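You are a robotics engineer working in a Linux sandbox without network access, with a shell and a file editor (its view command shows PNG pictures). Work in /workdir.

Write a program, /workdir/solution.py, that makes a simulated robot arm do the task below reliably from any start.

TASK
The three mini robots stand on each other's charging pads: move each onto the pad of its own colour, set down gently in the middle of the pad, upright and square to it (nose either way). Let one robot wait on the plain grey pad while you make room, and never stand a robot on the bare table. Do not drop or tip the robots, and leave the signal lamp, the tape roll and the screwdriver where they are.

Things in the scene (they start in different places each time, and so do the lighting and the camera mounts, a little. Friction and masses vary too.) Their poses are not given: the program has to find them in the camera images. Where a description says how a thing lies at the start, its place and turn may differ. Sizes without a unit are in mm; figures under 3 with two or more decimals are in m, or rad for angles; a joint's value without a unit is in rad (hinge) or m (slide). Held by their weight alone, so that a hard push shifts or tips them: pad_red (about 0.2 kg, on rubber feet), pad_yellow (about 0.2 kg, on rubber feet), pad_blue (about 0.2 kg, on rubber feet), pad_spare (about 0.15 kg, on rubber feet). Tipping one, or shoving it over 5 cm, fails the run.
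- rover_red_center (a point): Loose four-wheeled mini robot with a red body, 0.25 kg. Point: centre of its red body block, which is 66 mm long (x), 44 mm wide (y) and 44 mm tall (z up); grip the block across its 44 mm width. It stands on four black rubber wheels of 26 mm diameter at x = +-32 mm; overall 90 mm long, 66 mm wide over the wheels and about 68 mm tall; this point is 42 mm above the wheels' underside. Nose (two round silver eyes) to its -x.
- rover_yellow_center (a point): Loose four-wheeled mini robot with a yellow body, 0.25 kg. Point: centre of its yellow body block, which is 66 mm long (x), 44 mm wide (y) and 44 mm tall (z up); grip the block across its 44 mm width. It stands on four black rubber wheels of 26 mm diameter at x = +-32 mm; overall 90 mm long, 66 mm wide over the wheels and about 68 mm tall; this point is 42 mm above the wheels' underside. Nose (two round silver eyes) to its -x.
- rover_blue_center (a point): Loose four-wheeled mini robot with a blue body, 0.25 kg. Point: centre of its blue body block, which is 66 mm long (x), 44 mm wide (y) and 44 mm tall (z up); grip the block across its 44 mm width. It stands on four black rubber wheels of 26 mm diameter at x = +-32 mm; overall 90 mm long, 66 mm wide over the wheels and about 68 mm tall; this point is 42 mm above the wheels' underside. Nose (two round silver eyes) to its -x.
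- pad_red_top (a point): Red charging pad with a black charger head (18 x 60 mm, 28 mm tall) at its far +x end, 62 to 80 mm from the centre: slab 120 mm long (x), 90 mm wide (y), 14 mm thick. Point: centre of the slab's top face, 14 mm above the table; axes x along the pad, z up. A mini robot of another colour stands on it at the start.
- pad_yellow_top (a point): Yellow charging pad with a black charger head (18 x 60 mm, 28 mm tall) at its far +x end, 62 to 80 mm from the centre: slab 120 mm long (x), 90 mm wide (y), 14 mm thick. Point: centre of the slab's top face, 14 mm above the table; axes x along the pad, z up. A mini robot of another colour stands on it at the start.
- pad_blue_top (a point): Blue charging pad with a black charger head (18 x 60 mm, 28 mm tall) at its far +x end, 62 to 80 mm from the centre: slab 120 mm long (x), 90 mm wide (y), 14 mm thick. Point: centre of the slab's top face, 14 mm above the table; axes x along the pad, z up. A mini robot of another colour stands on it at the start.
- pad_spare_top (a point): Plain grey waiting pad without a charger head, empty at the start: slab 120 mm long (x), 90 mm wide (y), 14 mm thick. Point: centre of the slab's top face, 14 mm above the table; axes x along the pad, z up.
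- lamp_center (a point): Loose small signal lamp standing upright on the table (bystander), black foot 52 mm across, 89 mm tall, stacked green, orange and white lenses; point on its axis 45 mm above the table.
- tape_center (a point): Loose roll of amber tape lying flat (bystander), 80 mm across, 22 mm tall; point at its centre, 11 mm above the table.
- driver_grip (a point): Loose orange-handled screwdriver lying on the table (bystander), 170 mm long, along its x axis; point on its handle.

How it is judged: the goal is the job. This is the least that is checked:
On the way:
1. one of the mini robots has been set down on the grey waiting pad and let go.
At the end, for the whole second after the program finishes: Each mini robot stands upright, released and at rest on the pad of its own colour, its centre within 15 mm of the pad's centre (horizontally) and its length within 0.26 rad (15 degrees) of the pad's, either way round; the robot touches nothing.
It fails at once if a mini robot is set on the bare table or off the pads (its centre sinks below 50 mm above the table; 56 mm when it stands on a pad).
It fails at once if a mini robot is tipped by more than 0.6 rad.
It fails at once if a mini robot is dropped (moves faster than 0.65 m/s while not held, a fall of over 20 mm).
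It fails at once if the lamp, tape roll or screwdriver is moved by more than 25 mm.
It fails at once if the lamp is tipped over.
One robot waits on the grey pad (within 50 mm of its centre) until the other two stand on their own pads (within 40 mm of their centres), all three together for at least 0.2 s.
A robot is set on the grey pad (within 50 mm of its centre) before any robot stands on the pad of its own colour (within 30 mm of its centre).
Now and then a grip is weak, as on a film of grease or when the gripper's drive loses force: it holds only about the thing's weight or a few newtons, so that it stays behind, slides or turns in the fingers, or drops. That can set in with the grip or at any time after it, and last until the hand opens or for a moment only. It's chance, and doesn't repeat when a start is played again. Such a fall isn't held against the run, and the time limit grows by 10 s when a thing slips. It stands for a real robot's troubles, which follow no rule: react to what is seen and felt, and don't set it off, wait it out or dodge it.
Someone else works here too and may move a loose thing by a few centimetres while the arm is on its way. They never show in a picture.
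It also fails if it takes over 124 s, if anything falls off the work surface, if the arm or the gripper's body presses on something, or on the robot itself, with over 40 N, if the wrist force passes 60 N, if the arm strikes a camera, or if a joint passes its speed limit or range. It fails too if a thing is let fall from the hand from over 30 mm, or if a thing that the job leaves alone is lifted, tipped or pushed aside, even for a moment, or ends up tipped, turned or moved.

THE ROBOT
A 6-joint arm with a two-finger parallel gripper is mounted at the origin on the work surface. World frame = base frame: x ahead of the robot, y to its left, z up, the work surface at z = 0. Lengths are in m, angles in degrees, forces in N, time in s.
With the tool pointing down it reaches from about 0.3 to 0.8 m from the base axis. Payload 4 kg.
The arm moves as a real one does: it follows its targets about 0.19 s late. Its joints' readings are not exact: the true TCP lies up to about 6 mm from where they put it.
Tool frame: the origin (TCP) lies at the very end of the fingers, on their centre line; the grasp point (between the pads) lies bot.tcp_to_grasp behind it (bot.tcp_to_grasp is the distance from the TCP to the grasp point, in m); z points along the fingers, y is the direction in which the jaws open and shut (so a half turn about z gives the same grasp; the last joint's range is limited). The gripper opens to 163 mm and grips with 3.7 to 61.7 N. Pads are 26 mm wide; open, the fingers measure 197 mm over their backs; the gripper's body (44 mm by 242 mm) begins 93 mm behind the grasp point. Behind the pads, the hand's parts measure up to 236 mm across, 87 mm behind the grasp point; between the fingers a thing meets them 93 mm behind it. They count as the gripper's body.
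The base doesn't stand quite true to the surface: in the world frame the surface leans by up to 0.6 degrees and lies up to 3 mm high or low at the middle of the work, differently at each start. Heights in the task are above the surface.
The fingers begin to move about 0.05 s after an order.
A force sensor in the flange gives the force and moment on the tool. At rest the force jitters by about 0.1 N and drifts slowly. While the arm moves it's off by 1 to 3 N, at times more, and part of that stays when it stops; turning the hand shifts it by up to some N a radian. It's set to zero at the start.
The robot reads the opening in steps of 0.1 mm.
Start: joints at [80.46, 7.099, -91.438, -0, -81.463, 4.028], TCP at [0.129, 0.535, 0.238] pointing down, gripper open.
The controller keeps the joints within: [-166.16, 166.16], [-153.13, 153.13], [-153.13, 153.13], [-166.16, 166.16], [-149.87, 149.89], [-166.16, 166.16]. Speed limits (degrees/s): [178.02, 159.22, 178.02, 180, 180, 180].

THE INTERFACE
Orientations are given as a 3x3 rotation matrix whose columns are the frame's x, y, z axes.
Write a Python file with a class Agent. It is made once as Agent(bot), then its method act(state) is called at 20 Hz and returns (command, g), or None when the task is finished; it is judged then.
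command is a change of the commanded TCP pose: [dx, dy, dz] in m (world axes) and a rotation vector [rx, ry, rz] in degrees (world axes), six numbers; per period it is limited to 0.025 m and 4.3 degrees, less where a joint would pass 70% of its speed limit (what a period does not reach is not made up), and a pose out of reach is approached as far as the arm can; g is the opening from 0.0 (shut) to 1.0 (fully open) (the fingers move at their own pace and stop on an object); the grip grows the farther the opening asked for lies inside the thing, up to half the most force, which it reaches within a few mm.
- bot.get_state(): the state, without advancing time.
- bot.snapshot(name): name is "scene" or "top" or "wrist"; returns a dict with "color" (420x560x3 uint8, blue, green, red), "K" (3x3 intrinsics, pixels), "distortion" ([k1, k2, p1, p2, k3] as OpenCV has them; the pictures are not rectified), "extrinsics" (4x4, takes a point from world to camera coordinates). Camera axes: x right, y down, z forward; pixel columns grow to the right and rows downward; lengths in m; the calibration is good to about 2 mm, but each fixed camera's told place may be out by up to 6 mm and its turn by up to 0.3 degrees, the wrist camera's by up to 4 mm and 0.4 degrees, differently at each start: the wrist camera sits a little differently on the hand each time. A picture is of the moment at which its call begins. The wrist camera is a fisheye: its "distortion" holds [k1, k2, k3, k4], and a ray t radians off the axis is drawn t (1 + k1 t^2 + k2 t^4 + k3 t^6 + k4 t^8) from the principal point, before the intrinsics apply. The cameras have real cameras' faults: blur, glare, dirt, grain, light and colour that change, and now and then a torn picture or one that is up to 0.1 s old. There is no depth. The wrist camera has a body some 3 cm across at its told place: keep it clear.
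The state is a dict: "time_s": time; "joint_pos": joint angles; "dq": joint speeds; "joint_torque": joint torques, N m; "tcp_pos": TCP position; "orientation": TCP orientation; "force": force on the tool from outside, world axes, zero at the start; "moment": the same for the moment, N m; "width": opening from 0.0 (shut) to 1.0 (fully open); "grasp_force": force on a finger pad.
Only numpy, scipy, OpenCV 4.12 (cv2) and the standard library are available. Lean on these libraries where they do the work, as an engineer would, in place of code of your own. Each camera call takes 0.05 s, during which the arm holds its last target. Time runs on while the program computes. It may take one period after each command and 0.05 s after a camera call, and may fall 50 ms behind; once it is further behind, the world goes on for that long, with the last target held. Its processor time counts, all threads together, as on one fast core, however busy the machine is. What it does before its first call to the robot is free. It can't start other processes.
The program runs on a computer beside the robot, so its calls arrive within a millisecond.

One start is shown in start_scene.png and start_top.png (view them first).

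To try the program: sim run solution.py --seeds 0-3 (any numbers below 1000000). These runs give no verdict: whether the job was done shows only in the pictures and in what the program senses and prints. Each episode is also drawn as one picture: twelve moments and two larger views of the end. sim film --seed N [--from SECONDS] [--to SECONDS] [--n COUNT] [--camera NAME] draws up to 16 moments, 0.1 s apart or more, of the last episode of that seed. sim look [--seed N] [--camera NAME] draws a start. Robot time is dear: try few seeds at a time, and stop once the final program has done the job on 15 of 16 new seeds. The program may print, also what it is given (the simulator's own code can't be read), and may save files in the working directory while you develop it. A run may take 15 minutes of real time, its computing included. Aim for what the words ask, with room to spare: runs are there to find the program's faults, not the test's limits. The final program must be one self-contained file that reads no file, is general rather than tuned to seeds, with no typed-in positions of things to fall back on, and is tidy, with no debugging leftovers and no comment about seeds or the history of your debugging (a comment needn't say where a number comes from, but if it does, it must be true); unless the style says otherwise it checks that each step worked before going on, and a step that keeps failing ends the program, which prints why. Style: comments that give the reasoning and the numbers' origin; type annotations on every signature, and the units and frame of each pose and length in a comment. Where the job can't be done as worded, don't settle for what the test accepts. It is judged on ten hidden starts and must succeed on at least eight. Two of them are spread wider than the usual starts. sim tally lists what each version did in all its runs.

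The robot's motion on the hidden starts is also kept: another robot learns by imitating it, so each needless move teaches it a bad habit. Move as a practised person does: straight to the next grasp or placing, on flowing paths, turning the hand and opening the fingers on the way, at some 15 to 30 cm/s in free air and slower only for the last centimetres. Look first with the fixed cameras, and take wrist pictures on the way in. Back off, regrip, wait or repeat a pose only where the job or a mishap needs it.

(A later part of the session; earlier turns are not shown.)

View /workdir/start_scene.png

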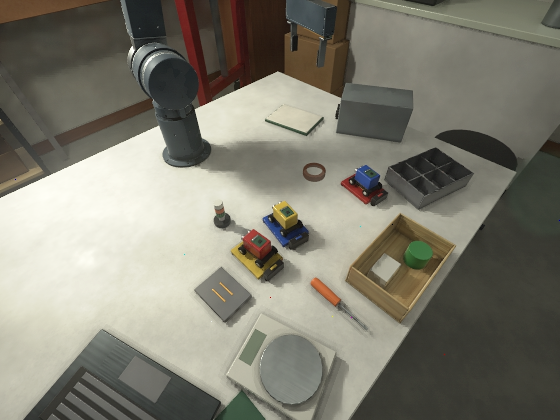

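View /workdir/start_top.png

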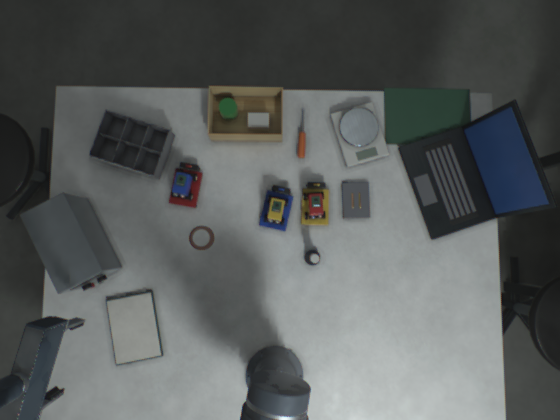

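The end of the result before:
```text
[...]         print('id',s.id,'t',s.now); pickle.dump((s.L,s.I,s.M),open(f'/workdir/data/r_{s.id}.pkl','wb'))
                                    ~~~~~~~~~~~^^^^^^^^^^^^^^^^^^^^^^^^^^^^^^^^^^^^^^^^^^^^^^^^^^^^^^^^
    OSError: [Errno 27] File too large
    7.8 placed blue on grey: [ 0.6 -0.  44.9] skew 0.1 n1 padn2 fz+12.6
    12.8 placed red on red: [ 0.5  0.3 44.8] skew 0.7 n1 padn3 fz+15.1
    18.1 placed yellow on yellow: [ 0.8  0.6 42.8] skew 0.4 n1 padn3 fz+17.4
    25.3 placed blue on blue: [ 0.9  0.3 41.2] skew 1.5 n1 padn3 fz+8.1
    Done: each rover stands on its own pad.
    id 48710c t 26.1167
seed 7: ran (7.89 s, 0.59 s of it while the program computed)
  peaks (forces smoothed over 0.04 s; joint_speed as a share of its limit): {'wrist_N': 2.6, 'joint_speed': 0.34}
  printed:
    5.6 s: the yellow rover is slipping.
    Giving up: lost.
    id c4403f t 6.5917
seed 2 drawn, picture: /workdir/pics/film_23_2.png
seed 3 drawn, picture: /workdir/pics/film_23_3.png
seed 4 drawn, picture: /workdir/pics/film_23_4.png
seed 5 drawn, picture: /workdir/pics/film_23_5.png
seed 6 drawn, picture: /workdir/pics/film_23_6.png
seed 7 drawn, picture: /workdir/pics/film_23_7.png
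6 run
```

```bash
cd /workdir; wc -l solution.py; ls -la data/r_*; python3 an.py 6469d9 m 4.5 14; python3 an.py 6469d9 s 11.5 14; echo; python3 an.py 85c3da m 4 9;  python3 an.py 85c3da s 20 22; echo; python3 an.py c4403f m 4 7; python3 an.py c4403f s 4 7; sim film --seed 2 --from 11.8 --to 13.3 --n 12;  sim film --seed 7 --from 5.2 --to 6.6 --n 12; sim film --seed 3 --from 20.4 --to 21.8 --n 12
```

View /workdir/pics/film_23_2.png

View /workdir/pics/film_23_3.png

View /workdir/pics/film_23_7.png

```text
944 solution.py
-rw-r--r-- 1 agent agent 61782192 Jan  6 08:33 data/r_115c8f.pkl
-rw-r--r-- 1 agent agent 67108864 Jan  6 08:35 data/r_48710c.pkl
-rw-r--r-- 1 agent agent 59637826 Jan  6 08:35 data/r_5cb711.pkl
-rw-r--r-- 1 agent agent 25595302 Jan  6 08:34 data/r_6469d9.pkl
-rw-r--r-- 1 agent agent 51832024 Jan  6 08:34 data/r_85c3da.pkl
-rw-r--r-- 1 agent agent 66680335 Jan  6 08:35 data/r_97805e.pkl
-rw-r--r-- 1 agent agent  8556469 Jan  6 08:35 data/r_c4403f.pkl
 4.53 wrist tcp [658.2 240.1  53. ] rover yellow H [-1.3  2.1 -6.8] [-6.   1.3 -0.3] q0.69 s0.91
 4.73 wrist tcp [659.9 240.8  87.3] rover yellow H [-1.3  2.  -7. ] [-5.8  1.2 -0.1] q0.69 s0.91
 4.93 wrist tcp [658.6 233.2 128. ] rover yellow H [-1.1  2.  -7. ] [-1.8  0.2  0.2] q0.63 s0.91
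 5.13 wrist tcp [642.3 194.8 150.1] rover yellow H [-1.2  1.9 -6.9] [2.1 0.3 0.1] q0.70 s0.91
 5.33 wrist tcp [620.2 145.5 157.1] rover yellow H [-1.2  2.1 -7.3] [4.3 0.5 0. ] q0.78 s0.91
 5.53 wrist tcp [598.6  95.8 157.5] rover yellow H [-1.2  1.9 -7.2] [ 4.3  0.5 -0. ] q0.79 s0.91
 5.73 wrist tcp [577.2  46.1 157.5] rover yellow H [-1.   1.8 -7.8] [ 4.2  0.5 -0. ] q0.85 s0.91
 5.93 wrist tcp [555.9  -3.6 157.4] rover yellow H [-1.   1.9 -7.8] [ 4.2  0.6 -0.1] q0.81 s0.91
 6.13 wrist tcp [534.5 -53.3 157.3] rover yellow H [-0.9  1.7 -8.4] [ 4.2  0.9 -0.1] q0.81 s0.91
 6.13 wrist tcp [534.5 -53.3 157.3] pad grey   [ 453.  -225.2   20.4] [4.3 0.  0. ] q0.90 s1.00
 6.33 wrist tcp [519.9 -87.1 157.3] rover yellow H [-0.8  1.7 -8.7] [ 4.3  1.  -0.1] q0.82 s0.91
 6.33 wrist tcp [519.9 -87.1 157.3] pad grey   [ 452.9 -225.8   20.4] [4.4 0.  0. ] q0.91 s1.00
 6.53 wrist tcp [ 490.2 -151.6  157.2] rover yellow H [-1.1  1.7 -7.5] [ 4.6  0.8 -0.1] q0.82 s0.91
 6.53 wrist tcp [ 490.2 -151.6  157.2] pad grey   [ 470.4 -236.4   20.4] [4. 0. 0.] q0.84 s0.00
 6.73 wrist tcp [ 472.8 -191.9  151.5] rover yellow H [-1.   1.7 -7.7] [ 4.7  0.6 -0.3] q0.76 s0.91
 6.73 wrist tcp [ 472.8 -191.9  151.5] pad grey   [ 444.2 -225.8   20.4] [ 4.2 -0.   0. ] q0.09 s0.00
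 6.93 wrist tcp [ 461.2 -214.8  123.5] rover yellow H [-1.1  1.7 -7.6] [ 4.6  0.7 -0.3] q0.76 s0.91
 6.93 wrist tcp [ 461.2 -214.8  123.5] pad grey   [ 444.1 -203.1   20.4] [-6.3  0.   0. ] q0.11 s0.00
 7.13 wrist tcp [ 455.5 -222.2   89.2] rover yellow H [-1.2  1.7 -7.4] [ 4.5  1.  -0.1] q0.75 s0.91
 7.13 wrist tcp [ 455.5 -222.2   89.2] pad grey   [ 446.5 -213.5   20.4] [-13.6   0.    0. ] q0.10 s0.00
 9.63 wrist tcp [ 454.2 -224.1   46.5] rover yellow   [ 453.2 -225.7   54.1] [4.3 0.  0. ] q0.82 s1.00
10.43 wrist tcp [ 488.1 -205.8  126.6] rover blue   [ 631.8 -109.    59. ] [-19.9   0.    0. ] q0.93 s1.00
10.43 wrist tcp [ 488.1 -205.8  126.6] pad red   [ 633.5 -110.8   17.6] [-13.5  -0.   -0. ] q0.95 s0.75
10.63 wrist tcp [ 531.4 -178.8  134.4] rover blue   [ 631.4 -108.3   58.6] [-19.2   0.    0. ] q0.93 s1.00
10.63 wrist tcp [ 531.4 -178.8  134.4] pad red   [ 632.3 -109.4   15.5] [-13.4  -0.   -0. ] q0.95 s0.76
10.83 wrist tcp [ 575.2 -149.9  135.2] rover blue   [ 631.4 -106.5   53.9] [-18.8   0.    0. ] q0.93 s1.00
10.83 wrist tcp [ 575.2 -149.9  135.2] pad red   [ 631.5 -109.3   13.7] [-13.5   0.   -0. ] q1.00 s0.65
11.03 wrist tcp [ 607.5 -127.2  124.6] rover blue   [ 630.6 -107.3   55.5] [-19.3   0.    0. ] q0.90 s0.99
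11.03 wrist tcp [ 607.5 -127.2  124.6] pad red   [ 630.7 -109.5   12.4] [-13.7  -0.   -0. ] q0.99 s0.76
11.23 wrist tcp [ 624.6 -114.5  104. ] rover blue   [ 630.5 -107.5   55.5] [-18.7   0.    0. ] q0.87 s1.00
11.23 wrist tcp [ 624.6 -114.5  104. ] pad red   [ 629.3 -109.3   11.4] [-13.6  -0.   -0. ] q0.95 s0.78
11.43 wrist tcp [ 631.8 -109.1   77.5] rover blue   [ 630.6 -107.3   55.2] [-19.   0.   0.] q0.90 s1.00
11.43 wrist tcp [ 631.8 -109.1   77.5] pad red   [ 629.1 -109.    12. ] [-13.7  -0.   -0. ] q0.84 s0.80
11.63 wrist tcp [ 629.9 -107.7   53.9] rover blue   [ 630.9 -107.2   55.6] [-19.2   0.    0. ] q0.82 s1.00
11.63 wrist tcp [ 629.9 -107.7   53.9] pad red   [ 629.2 -108.9   11.7] [-13.5  -0.   -0. ] q0.68 s0.70
12.03 wrist tcp [ 631.  -107.3   48.1] rover blue H [-0.8  1.7 -7.2] [-18.6   1.2   0. ] q0.77 s0.91
12.13 wrist tcp [ 631.  -107.3   48.1] rover blue H [-0.8  1.8 -7.2] [-18.6   1.2   0. ] q0.77 s0.91
12.33 wrist tcp [ 627.7 -107.    51.4] rover blue H [ 1.4  1.8 -3.8] [-19.    1.8  -0.1] q0.88 s0.91
12.33 wrist tcp [ 627.7 -107.    51.4] pad red   [ 628.9 -108.9   12.7] [-14.  -0.  -0.] q0.79 s0.55
12.53 wrist tcp [ 630.7 -107.3   78.1] rover blue H [-1.3  1.8 22.3] [-16.8  -2.    0.1] q0.74 s0.91
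12.53 wrist tcp [ 630.7 -107.3   78.1] pad red   [ 629.  -109.2   12.2] [-13.8  -0.   -0. ] q0.84 s0.58
11.53 [ 630.6 -107.3   47. ] [ 631.  -108.2   63.5] 76 76.0 0.0 [-3.4 -1.2 -0.5] 0ms
11.58 [ 630.6 -107.3   46.1] [ 630.2 -107.9   58. ] 76 76.0 0.0 [-3.1 -1.3 -1.8] 0ms
11.63 [ 630.6 -107.4   46. ] [ 629.9 -107.7   53.9] 76 76.0 0.0 [-3.8 -0.8 -0.8] 25ms
11.73 [ 630.6 -107.4   47. ] [ 630.3 -107.5   49.5] 36 76.0 0.0 [-3.3 -1.1  0.2] 0ms
11.78 [ 630.6 -107.5   47.6] [ 630.6 -107.5   48.5] 36 76.0 0.0 [-2.9 -1.5  0.9] 0ms
11.83 [ 630.5 -107.5   47.8] [ 630.8 -107.4   48.1] 36 71.7 0.0 [-3.  -1.7  0.8] 0ms
11.88 [ 630.5 -107.5   47.9] [ 631.  -107.4   48.1] 36 63.9 0.0 [-3.2 -1.6  0.7] 0ms
11.93 [ 630.5 -107.5   48. ] [ 630.9 -107.4   48.1] 36 54.7 0.0 [-3.2 -1.3  0.9] 0ms
11.98 [ 630.5 -107.5   48. ] [ 631.  -107.4   48.1] 36 45.1 0.0 [-2.9  0.1  0.9] 0ms
12.03 [ 630.5 -107.5   53.1] [ 630.9 -107.4   48.1] 36 43.8 30.8 [-2.8 -1.8  1. ] 15ms
12.13 [ 630.5 -107.5   63.2] [ 630.9 -107.4   48.1] 36 43.8 30.8 [-3.1 -1.5  0.5] 17ms
12.23 [ 630.5 -107.5   72.2] [ 630.8 -107.3   48.2] 36 43.9 15.4 [-1.6 -1.7 -0.7] 0ms
12.28 [ 630.4 -107.4   80.7] [ 629.6 -107.2   49. ] 36 43.9 14.2 [-2.5 -1.8 -1.2] 0ms
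12.33 [ 630.3 -107.5   84.1] [ 627.7 -107.    51.4] 36 43.9 14.1 [-2.5 -1.2 -2.4] 17ms
12.43 [ 630.3 -107.5   84.1] [ 627.1 -106.9   63.8] 36 43.9 14.1 [-4.4 -1.6 -1.9] 0ms
12.48 [ 630.3 -107.5   79.1] [ 628.9 -107.1   71.5] 36 43.8 14.1 [-3.4 -3.4 -1.8] 0ms
12.53 [ 630.6 -107.7   78.5] [ 630.7 -107.3   78.1] 36 43.6 14.0 [-3.8 -2.1 -1.4] 22ms
12.63 [ 630.6 -107.7   78.5] [ 632.5 -107.5   83.5] 76 37.2 0.0 [-3.8 -2.4  0.9] 0ms
12.68 [ 630.6 -107.7   78.5] [ 632.4 -107.5   83.4] 76 36.4 0.0 [-3.7 -1.8  1. ] 0ms
12.73 [ 630.6 -107.7   78.5] [ 632.2 -107.5   82.8] 76 40.7 0.0 [-3.  -1.7  0. ] 0ms
12.78 [ 630.6 -107.7   78.5] [ 631.9 -107.5   82. ] 76 48.5 0.0 [-3.3 -0.8 -0.2] 0ms
12.83 [ 630.6 -107.7   78.5] [ 631.6 -107.4   81.1] 76 57.7 0.0 [-4.  -1.2  0.6] 0ms
12.88 [ 630.6 -107.7   78.5] [ 631.4 -107.4   80.4] 76 67.3 0.0 [-3.7 -1.1  0.1] 0ms
12.93 [ 630.6 -107.7   78.5] [ 631.2 -107.4   79.9] 76 73.0 0.0 [-3.7 -2.1  0.1] 0ms
12.98 [ 630.6 -107.7   78.5] [ 631.1 -107.4   79.6] 76 74.9 0.0 [-3.4 -1.9 -0.2] 0ms
13.03 [ 630.6 -107.7   78.5] [ 631.1 -107.4   79.5] 76 75.6 0.0 [-3.2 -1.5 -0.2] 0ms
13.08 [ 630.6 -107.7   78.5] [ 631.1 -107.4   79.5] 76 75.8 0.0 [-3.2 -1.7 -0.3] 0ms
13.13 [ 630.6 -107.7   78.5] [ 631.1 -107.4   79.5] 76 76.0 0.0 [-3.5 -1.5  0.1] 0ms
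13.18 [ 630.6 -107.7   78.5] [ 631.1 -107.4   79.5] 76 76.0 0.0 [-3.5 -1.6 -0.1] 0ms
13.23 [ 630.6 -107.7   78.5] [ 631.1 -107.4   79.5] 76 76.0 0.0 [-3.6 -1.5 -0. ] 0ms
13.28 [ 630.6 -107.7   78.5] [ 631.1 -107.4   79.5] 76 76.0 0.0 [-3.2 -1.7 -0. ] 0ms
13.33 [ 630.6 -107.7   78.5] [ 631.1 -107.4   79.5] 76 76.0 0.0 [-3.7 -1.7  0.2] 0ms
13.38 [ 630.6 -107.7   78.5] [ 631.1 -107.4   79.5] 76 76.0 0.0 [-3.6 -1.7  0.1] 0ms
13.43 [ 630.6 -107.7   78.5] [ 631.1 -107.4   79.5] 76 76.0 0.0 [-3.6 -1.7  0.1] 0ms

 4.01 wrist tcp [503.3 193.4  50.7] rover yellow H [-0.7  1.1 -7.5] [ 2.1 -0.5 -0. ] q0.92 s0.92
 4.21 wrist tcp [499.7 191.7  53.6] rover yellow H [-0.6  1.1 -7.5] [ 2.1 -0.1 -0.2] q0.91 s0.92
 4.41 wrist tcp [501.7 192.5  87.5] rover yellow H [-0.6  1.1 -7.9] [ 1.9 -0.1 -0.1] q0.92 s0.92
 4.61 wrist tcp [500.6 182.3 124.2] rover yellow H [-0.7  1.1 -7.8] [ 6.1 -0.4  0.1] q0.90 s0.92
 4.81 wrist tcp [487.9 143.4 144.4] rover yellow H [-0.8  1.2 -7.4] [12.5 -0.6  0. ] q0.90 s0.92
 5.01 wrist tcp [469.5  93.2 149.2] rover yellow H [-0.6  1.1 -8.4] [14.9 -0.2 -0. ] q0.90 s0.92
 5.21 wrist tcp [457.7  60.5 149.5] rover yellow H [-0.5  1.  -8.7] [15.  -0.1 -0.1] q0.87 s0.92
 5.41 wrist tcp [432.8  -8.8 149.6] rover yellow H [-0.5  1.  -8.3] [15.3 -0.3 -0.1] q0.91 s0.92
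 5.61 wrist tcp [414.5 -59.8 149.6] rover yellow H [-0.6  1.  -7.9] [15.1 -0.4 -0.2] q0.91 s0.92
 5.81 wrist tcp [ 396.2 -110.8  149.5] rover yellow H [-0.7  0.9 -7.4] [15.1 -0.5 -0.2] q0.92 s0.92
 6.01 wrist tcp [ 377.2 -161.7  149.5] rover yellow H [-0.8  1.  -7.1] [15.5 -0.6 -0.3] q0.91 s0.92
 6.01 wrist tcp [ 377.2 -161.7  149.5] pad grey   [ 305.6 -301.7   14.9] [14.5  0.  -0. ] q0.47 s0.00
 6.21 wrist tcp [ 356.2 -211.4  148.4] rover yellow H [-0.7  0.9 -7.2] [15.5 -0.3 -0.1] q0.88 s0.92
 6.21 wrist tcp [ 356.2 -211.4  148.4] pad grey   [ 328.  -321.4   14.9] [15.5  0.  -0. ] q0.14 s0.00
 6.41 wrist tcp [ 338.3 -260.8  148.8] rover yellow H [-0.7  0.9 -7.4] [15.3 -0.3 -0.1] q0.91 s0.92
 6.41 wrist tcp [ 338.3 -260.8  148.8] pad grey   [ 321.3 -275.1   14.9] [16.6  0.  -0. ] q0.11 s0.00
 6.61 wrist tcp [ 325.8 -298.3  137.9] rover yellow H [-0.6  0.9 -7.6] [15.1 -0.4 -0.3] q0.89 s0.92
 6.61 wrist tcp [ 325.8 -298.3  137.9] pad grey   [ 299.2 -286.2   14.9] [16.  0. -0.] q0.00 s0.00
 6.81 wrist tcp [ 320.4 -318.6  110.3] rover yellow H [-0.6  0.9 -7.4] [15.2 -0.5 -0.4] q0.89 s0.92
 6.81 wrist tcp [ 320.4 -318.6  110.3] pad grey   [ 303.2 -307.1   14.9] [13.7  0.  -0. ] q0.14 s0.00
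 7.01 wrist tcp [ 317.6 -323.4   79.6] rover yellow H [-0.4  0.9 -7.5] [15.4 -0.7 -0.2] q0.88 s0.92
 7.01 wrist tcp [ 317.6 -323.4   79.6] pad grey   [ 311.7 -346.1   14.9] [14.4  0.  -0. ] q0.14 s0.00
 8.66 wrist tcp [ 316.1 -323.4   46.5] rover yellow   [ 317.7 -329.9   50.3] [17.5  0.   0. ] q0.68 s0.92
20.06 [ 395.1 -278.6  133. ] [ 449.6 -246.3  133.3] 76 76.0 0.0 [-0.2 -1.6 -1.4] 0ms
20.11 [ 378.2 -289.8  133. ] [ 439.  -253.2  134.8] 76 76.0 0.0 [ 1.  -3.2 -2.3] 0ms
20.16 [ 362.5 -300.2  133. ] [ 428.3 -260.4  135.8] 76 76.0 0.0 [ 0.6 -2.1 -1.5] 27ms
20.26 [ 353.7 -306.1  133. ] [ 405.  -276.   136.5] 76 76.0 0.0 [ 0.9 -3.5 -1.1] 0ms
20.31 [ 342.2 -313.7  127.9] [ 394.1 -282.9  136.5] 76 76.0 0.0 [-1.3 -1.2 -1.7] 0ms
20.36 [ 333.1 -319.8  117.8] [ 383.7 -289.8  136.6] 76 76.0 0.0 [ 0.4 -1.1 -0.9] 29ms
20.46 [ 328.6 -322.8  110.8] [ 362.8 -302.9  135.5] 76 76.0 0.0 [ 0.4 -3.6 -0.8] 0ms
20.51 [ 323.2 -326.3  102.1] [ 354.4 -308.2  133.8] 76 76.0 0.0 [-0.9 -2.3  1.9] 0ms
20.56 [ 319.9 -328.5   96.1] [ 347.7 -313.4  130.5] 76 76.0 0.0 [ 1.9 -2.1  0.7] 27ms
20.66 [ 318.8 -329.2   93.7] [ 335.7 -321.7  119.8] 76 76.0 0.0 [ 0.3 -3.5 -0.5] 0ms
20.71 [ 317.9 -329.8   91.3] [ 330.7 -324.1  113.9] 76 76.0 0.0 [-0.7 -3.9 -0.8] 0ms
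20.76 [ 317.7 -329.9   90.5] [ 326.7 -325.9  108.1] 76 76.0 0.0 [-0.5 -3.6 -1.6] 29ms
20.86 [ 317.7 -329.9   90.4] [ 321.2 -328.    98.4] 76 76.0 0.0 [ 0.8 -2.9 -0.7] 0ms
20.91 [ 317.7 -329.9   90.3] [ 319.7 -328.5   95.3] 76 76.0 0.0 [ 1.1 -2.3 -0.8] 0ms
20.96 [ 317.7 -329.9   90.3] [ 318.9 -329.    93.4] 76 76.0 0.0 [ 0.8 -1.8 -0.4] 28ms
21.06 [ 317.7 -329.9   90.3] [ 318.5 -329.7   92. ] 76 76.0 0.0 [ 0.6 -2.1 -0.8] 0ms
21.11 [ 317.7 -329.9   90.3] [ 318.5 -329.9   91.8] 76 76.0 0.0 [ 0.4 -2.  -0.3] 0ms
21.16 [ 317.7 -329.9   90.3] [ 318.5 -329.9   91.6] 76 76.0 0.0 [ 0.6 -2.2 -0.3] 29ms
21.26 [ 317.7 -329.9   90.3] [ 318.3 -330.    91.3] 76 76.0 0.0 [ 0.3 -2.1 -0.1] 0ms
21.31 [ 317.7 -329.9   90.3] [ 318.2 -329.9   91.2] 76 76.0 0.0 [ 0.6 -2.3  0.1] 0ms
21.36 [ 317.7 -329.9   90.3] [ 318.1 -330.    91.1] 76 76.0 0.0 [ 0.5 -2.1  0. ] 0ms
21.41 [ 317.7 -329.9   90.3] [ 318.1 -330.    91. ] 76 76.0 0.0 [ 0.8 -2.6 -0.2] 0ms
21.46 [ 317.7 -329.9   90.3] [ 318. -330.   91.] 76 76.0 0.0 [ 0.8 -2.6  0.2] 0ms
21.51 [ 317.7 -329.9   90.3] [ 318. -330.   91.] 76 76.0 0.0 [ 0.9 -2.3  0. ] 0ms
21.56 [ 317.7 -329.9   90.3] [ 317.9 -330.    90.9] 76 76.0 0.0 [ 0.7 -2.2  0.1] 0ms
21.61 [ 317.7 -329.9   90.3] [ 317.9 -329.9   90.8] 76 76.0 0.0 [ 0.5 -2.7 -0.2] 0ms
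21.66 [ 317.7 -329.9   90.3] [ 317.8 -329.9   90.7] 76 76.0 0.0 [ 0.4 -2.7 -0.1] 0ms
21.71 [ 317.7 -329.9   90.3] [ 317.8 -329.9   90.7] 76 76.0 0.0 [ 1.  -2.4 -0.1] 0ms
21.76 [ 317.7 -329.9   90.3] [ 317.8 -329.9   90.6] 76 76.0 0.0 [ 0.8 -2.4 -0. ] 0ms
21.81 [ 317.7 -329.9   90.3] [ 317.8 -329.9   90.6] 76 76.0 0.0 [ 0.8 -2.3  0.3] 0ms

 4.14 wrist tcp [ 334.9 -271.1  138.7] rover yellow   [ 340.7 -299.5   54.5] [-6.6 -0.  -0. ] q0.91 s1.00
 4.14 wrist tcp [ 334.9 -271.1  138.7] pad blue   [ 338.7 -293.    14.3] [-7.7 -0.  -0. ] q0.95 s0.72
 4.34 wrist tcp [ 340.  -291.7  110.1] rover yellow   [ 340.9 -298.8   56.5] [-7.1 -0.  -0. ] q0.94 s1.00
 4.34 wrist tcp [ 340.  -291.7  110.1] pad blue   [ 338.5 -292.7   14.1] [-7.4 -0.  -0. ] q1.00 s0.80
 4.54 wrist tcp [ 343.8 -299.9   82.5] rover yellow   [ 340.8 -298.7   56.9] [-6.7 -0.  -0. ] q0.93 s1.00
 4.54 wrist tcp [ 343.8 -299.9   82.5] pad blue   [ 338.8 -292.7   15. ] [-7.2 -0.  -0. ] q1.00 s0.83
 4.74 wrist tcp [ 342.2 -299.5   57.8] rover yellow   [ 341.2 -298.7   57. ] [-6.5  0.  -0. ] q0.92 s1.00
 4.74 wrist tcp [ 342.2 -299.5   57.8] pad blue   [ 338.7 -292.7   15. ] [-7. -0. -0.] q1.00 s0.70
 5.19 wrist tcp [ 341.4 -299.2   49.4] rover yellow H [-0.5  0.  -7.9] [-6.3  0.8  0. ] q0.91 s0.86
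 5.19 wrist tcp [ 341.4 -299.2   49.4] rover yellow H [-0.4  0.  -8. ] [-6.4  0.8 -0. ] q0.91 s0.88
 5.44 wrist tcp [ 340.6 -298.6   49.8] rover yellow H [-0.1 -0.1 -7.7] [-6.4  0.7  0.1] q0.92 s0.91
 5.64 wrist tcp [ 337.7 -296.5   70.7] rover yellow H [ 0.9 -0.  14.4] [-6.2 -1.2  0.3] q0.96 s0.87
 4.04 [ 339.2 -290.   116.6] [ 331.  -254.5  154.1] 76 76.0 0.0 [ 0.7 -4.2 -1.2] 0ms
 4.09 [ 340.6 -295.2  108. ] [ 333.  -263.3  146.4] 76 76.0 0.0 [-2.  -5.1 -0.8] 0ms
 4.14 [ 340.7 -298.1   96. ] [ 334.9 -271.1  138.7] 76 76.0 0.0 [-3.  -6.8  0.7] 14ms
 4.24 [ 340.7 -298.9   88. ] [ 338.1 -283.7  123.6] 76 76.0 0.0 [-1.4 -5.9 -0.3] 0ms
 4.29 [ 340.7 -299.4   76. ] [ 339.  -288.   116.8] 76 76.0 0.0 [-1.3 -4.8  0.9] 0ms
 4.34 [ 340.7 -299.5   64.7] [ 340.  -291.7  110.1] 76 76.0 0.0 [-1.1 -5.1 -0. ] 11ms
 4.44 [ 340.7 -299.5   59.1] [ 343.  -297.6   96.6] 76 76.0 0.0 [ 1.2 -4.9 -0.1] 0ms
 4.49 [ 340.7 -299.5   52.3] [ 343.5 -299.    89.7] 76 76.0 0.0 [-0.5 -4.6  0.7] 0ms
 4.54 [ 340.9 -298.9   48.9] [ 343.8 -299.9   82.5] 76 76.0 0.0 [-1.4 -4.8  1.3] 11ms
 4.64 [ 340.9 -298.8   47.9] [ 343.5 -300.2   68.5] 76 76.0 0.0 [-1.8 -4.4 -0.3] 0ms
 4.69 [ 340.9 -298.8   47.1] [ 342.8 -299.9   62.6] 76 76.0 0.0 [-1.2 -5.7  0.5] 0ms
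 4.74 [ 340.8 -298.7   47.4] [ 342.2 -299.4   57.8] 76 76.0 0.0 [-1.3 -5.1 -0.1] 12ms
 4.84 [ 340.8 -298.7   47.4] [ 341.6 -299.    51.9] 76 76.0 0.0 [-1.4 -4.7  0.3] 0ms
 4.89 [ 340.8 -298.7   48.2] [ 341.5 -298.9   50.4] 36 76.0 0.0 [-1.5 -5.   0.6] 0ms
 4.94 [ 340.8 -298.7   48.6] [ 341.5 -298.9   49.7] 36 76.0 0.0 [-1.3 -5.1  0.5] 0ms
 4.99 [ 340.8 -298.7   48.8] [ 341.6 -299.    49.5] 36 71.7 0.0 [-1.2 -4.9  1. ] 0ms
 5.04 [ 340.8 -298.7   48.9] [ 341.5 -299.    49.4] 36 63.9 0.0 [-1.  -5.   0.8] 0ms
 5.09 [ 340.8 -298.7   48.9] [ 341.5 -299.1   49.4] 36 54.7 0.0 [-1.3 -4.8  1.1] 0ms
 5.14 [ 340.8 -298.7   48.9] [ 341.4 -299.1   49.4] 36 45.1 0.0 [-1.1 -4.9  1.2] 0ms
 5.19 [ 340.8 -298.7   54. ] [ 341.4 -299.2   49.4] 36 43.8 30.8 [-0.7 -4.8  1.3] 17ms
 5.34 [ 340.8 -298.7   59.7] [ 341.4 -299.1   49.4] 36 43.8 25.7 [-0.8 -5.1  1.2] 0ms
 5.39 [ 340.8 -298.7   73.2] [ 341.4 -299.2   49.4] 36 43.9 17.7 [-0.1 -5.3  0.5] 0ms
 5.44 [ 340.8 -298.7   88.2] [ 340.6 -298.5   49.8] 36 43.9 16.9 [-0.3 -5.3 -1.9] 8ms
 5.54 [ 340.8 -298.7   98.2] [ 337.1 -296.    55.9] 36 43.9 16.8 [-2.1 -4.2 -3.1] 0ms
 5.59 [ 342.8 -294.1  112.9] [ 337.2 -296.1   62.2] 36 43.8 16.8 [-0.8 -3.9 -4.8] 0ms
 5.64 [ 340.7 -292.4  122.6] [ 337.7 -296.5   70.7] 36 43.8 16.8 [-0.3 -4.2 -3.5] 9ms
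 5.74 [ 339.3 -292.5  126.8] [ 339.1 -297.2   91.3] 36 38.1 0.0 [-1.9 -5.   0.1] 0ms
 5.79 [ 339.3 -292.5  128.8] [ 340.1 -297.3  101.1] 76 36.7 0.0 [-1.7 -5.3  0.1] 0ms
 5.84 [ 339.3 -292.5  128.8] [ 340.2 -296.6  109.5] 76 36.3 0.0 [-1.9 -5.7  1. ] 0ms
 5.89 [ 339.3 -292.5  128.8] [ 339.7 -295.7  116.4] 76 40.6 0.0 [-1.1 -4.3  0.7] 0ms
 5.94 [ 339.3 -292.5  128.8] [ 339.2 -295.   121.6] 76 48.4 0.0 [-2.5 -5.5 -0.7] 0ms
 5.99 [ 339.3 -292.5  128.8] [ 339.  -294.5  125. ] 76 57.6 0.0 [-1.1 -5.3  0.5] 0ms
 6.04 [ 339.3 -292.5  128.8] [ 338.9 -294.   126.8] 76 67.2 0.0 [-0.7 -4.9  0.5] 0ms
 6.09 [ 339.3 -292.5  128.8] [ 338.7 -293.5  127.4] 76 72.9 0.0 [-1.3 -5.  -0.2] 0ms
 6.14 [ 339.3 -292.5  128.8] [ 338.6 -293.   127.6] 76 74.9 0.0 [-1.6 -4.9 -0.3] 0ms
 6.19 [ 339.3 -292.5  128.8] [ 338.5 -292.7  127.7] 76 75.6 0.0 [-1.2 -4.7 -0.4] 0ms
 6.24 [ 339.3 -292.5  128.8] [ 338.5 -292.5  127.9] 76 75.8 0.0 [-1.2 -4.7 -0.3] 0ms
 6.29 [ 339.3 -292.5  128.8] [ 338.6 -292.4  128. ] 76 76.0 0.0 [-1.6 -4.7  0.1] 0ms
 6.34 [ 339.3 -292.5  128.8] [ 338.8 -292.4  128.1] 76 76.0 0.0 [-1.3 -4.6  0.1] 0ms
 6.39 [ 339.3 -292.5  128.8] [ 338.9 -292.4  128.2] 76 76.0 0.0 [-1.4 -4.7  0.1] 0ms
 6.44 [ 339.3 -292.5  128.8] [ 338.9 -292.3  128.3] 76 76.0 0.0 [-1.5 -4.6  0.2] 0ms
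 6.49 [ 339.3 -292.5  128.8] [ 339.  -292.3  128.4] 76 76.0 0.0 [-1.4 -4.6  0.4] 0ms
 6.54 [ 339.3 -292.5  128.8] [ 339.  -292.3  128.4] 76 76.0 0.0 [-1.1 -4.8 -0.1] 0ms
 6.59 [ 339.3 -292.5  128.8] [ 339.  -292.3  128.4] 76 76.0 0.0 [-1.2 -4.9  0.2] 0ms
picture: /workdir/pics/part_0_2.png
picture: /workdir/pics/part_1_7.png
picture: /workdir/pics/part_2_3.png
```

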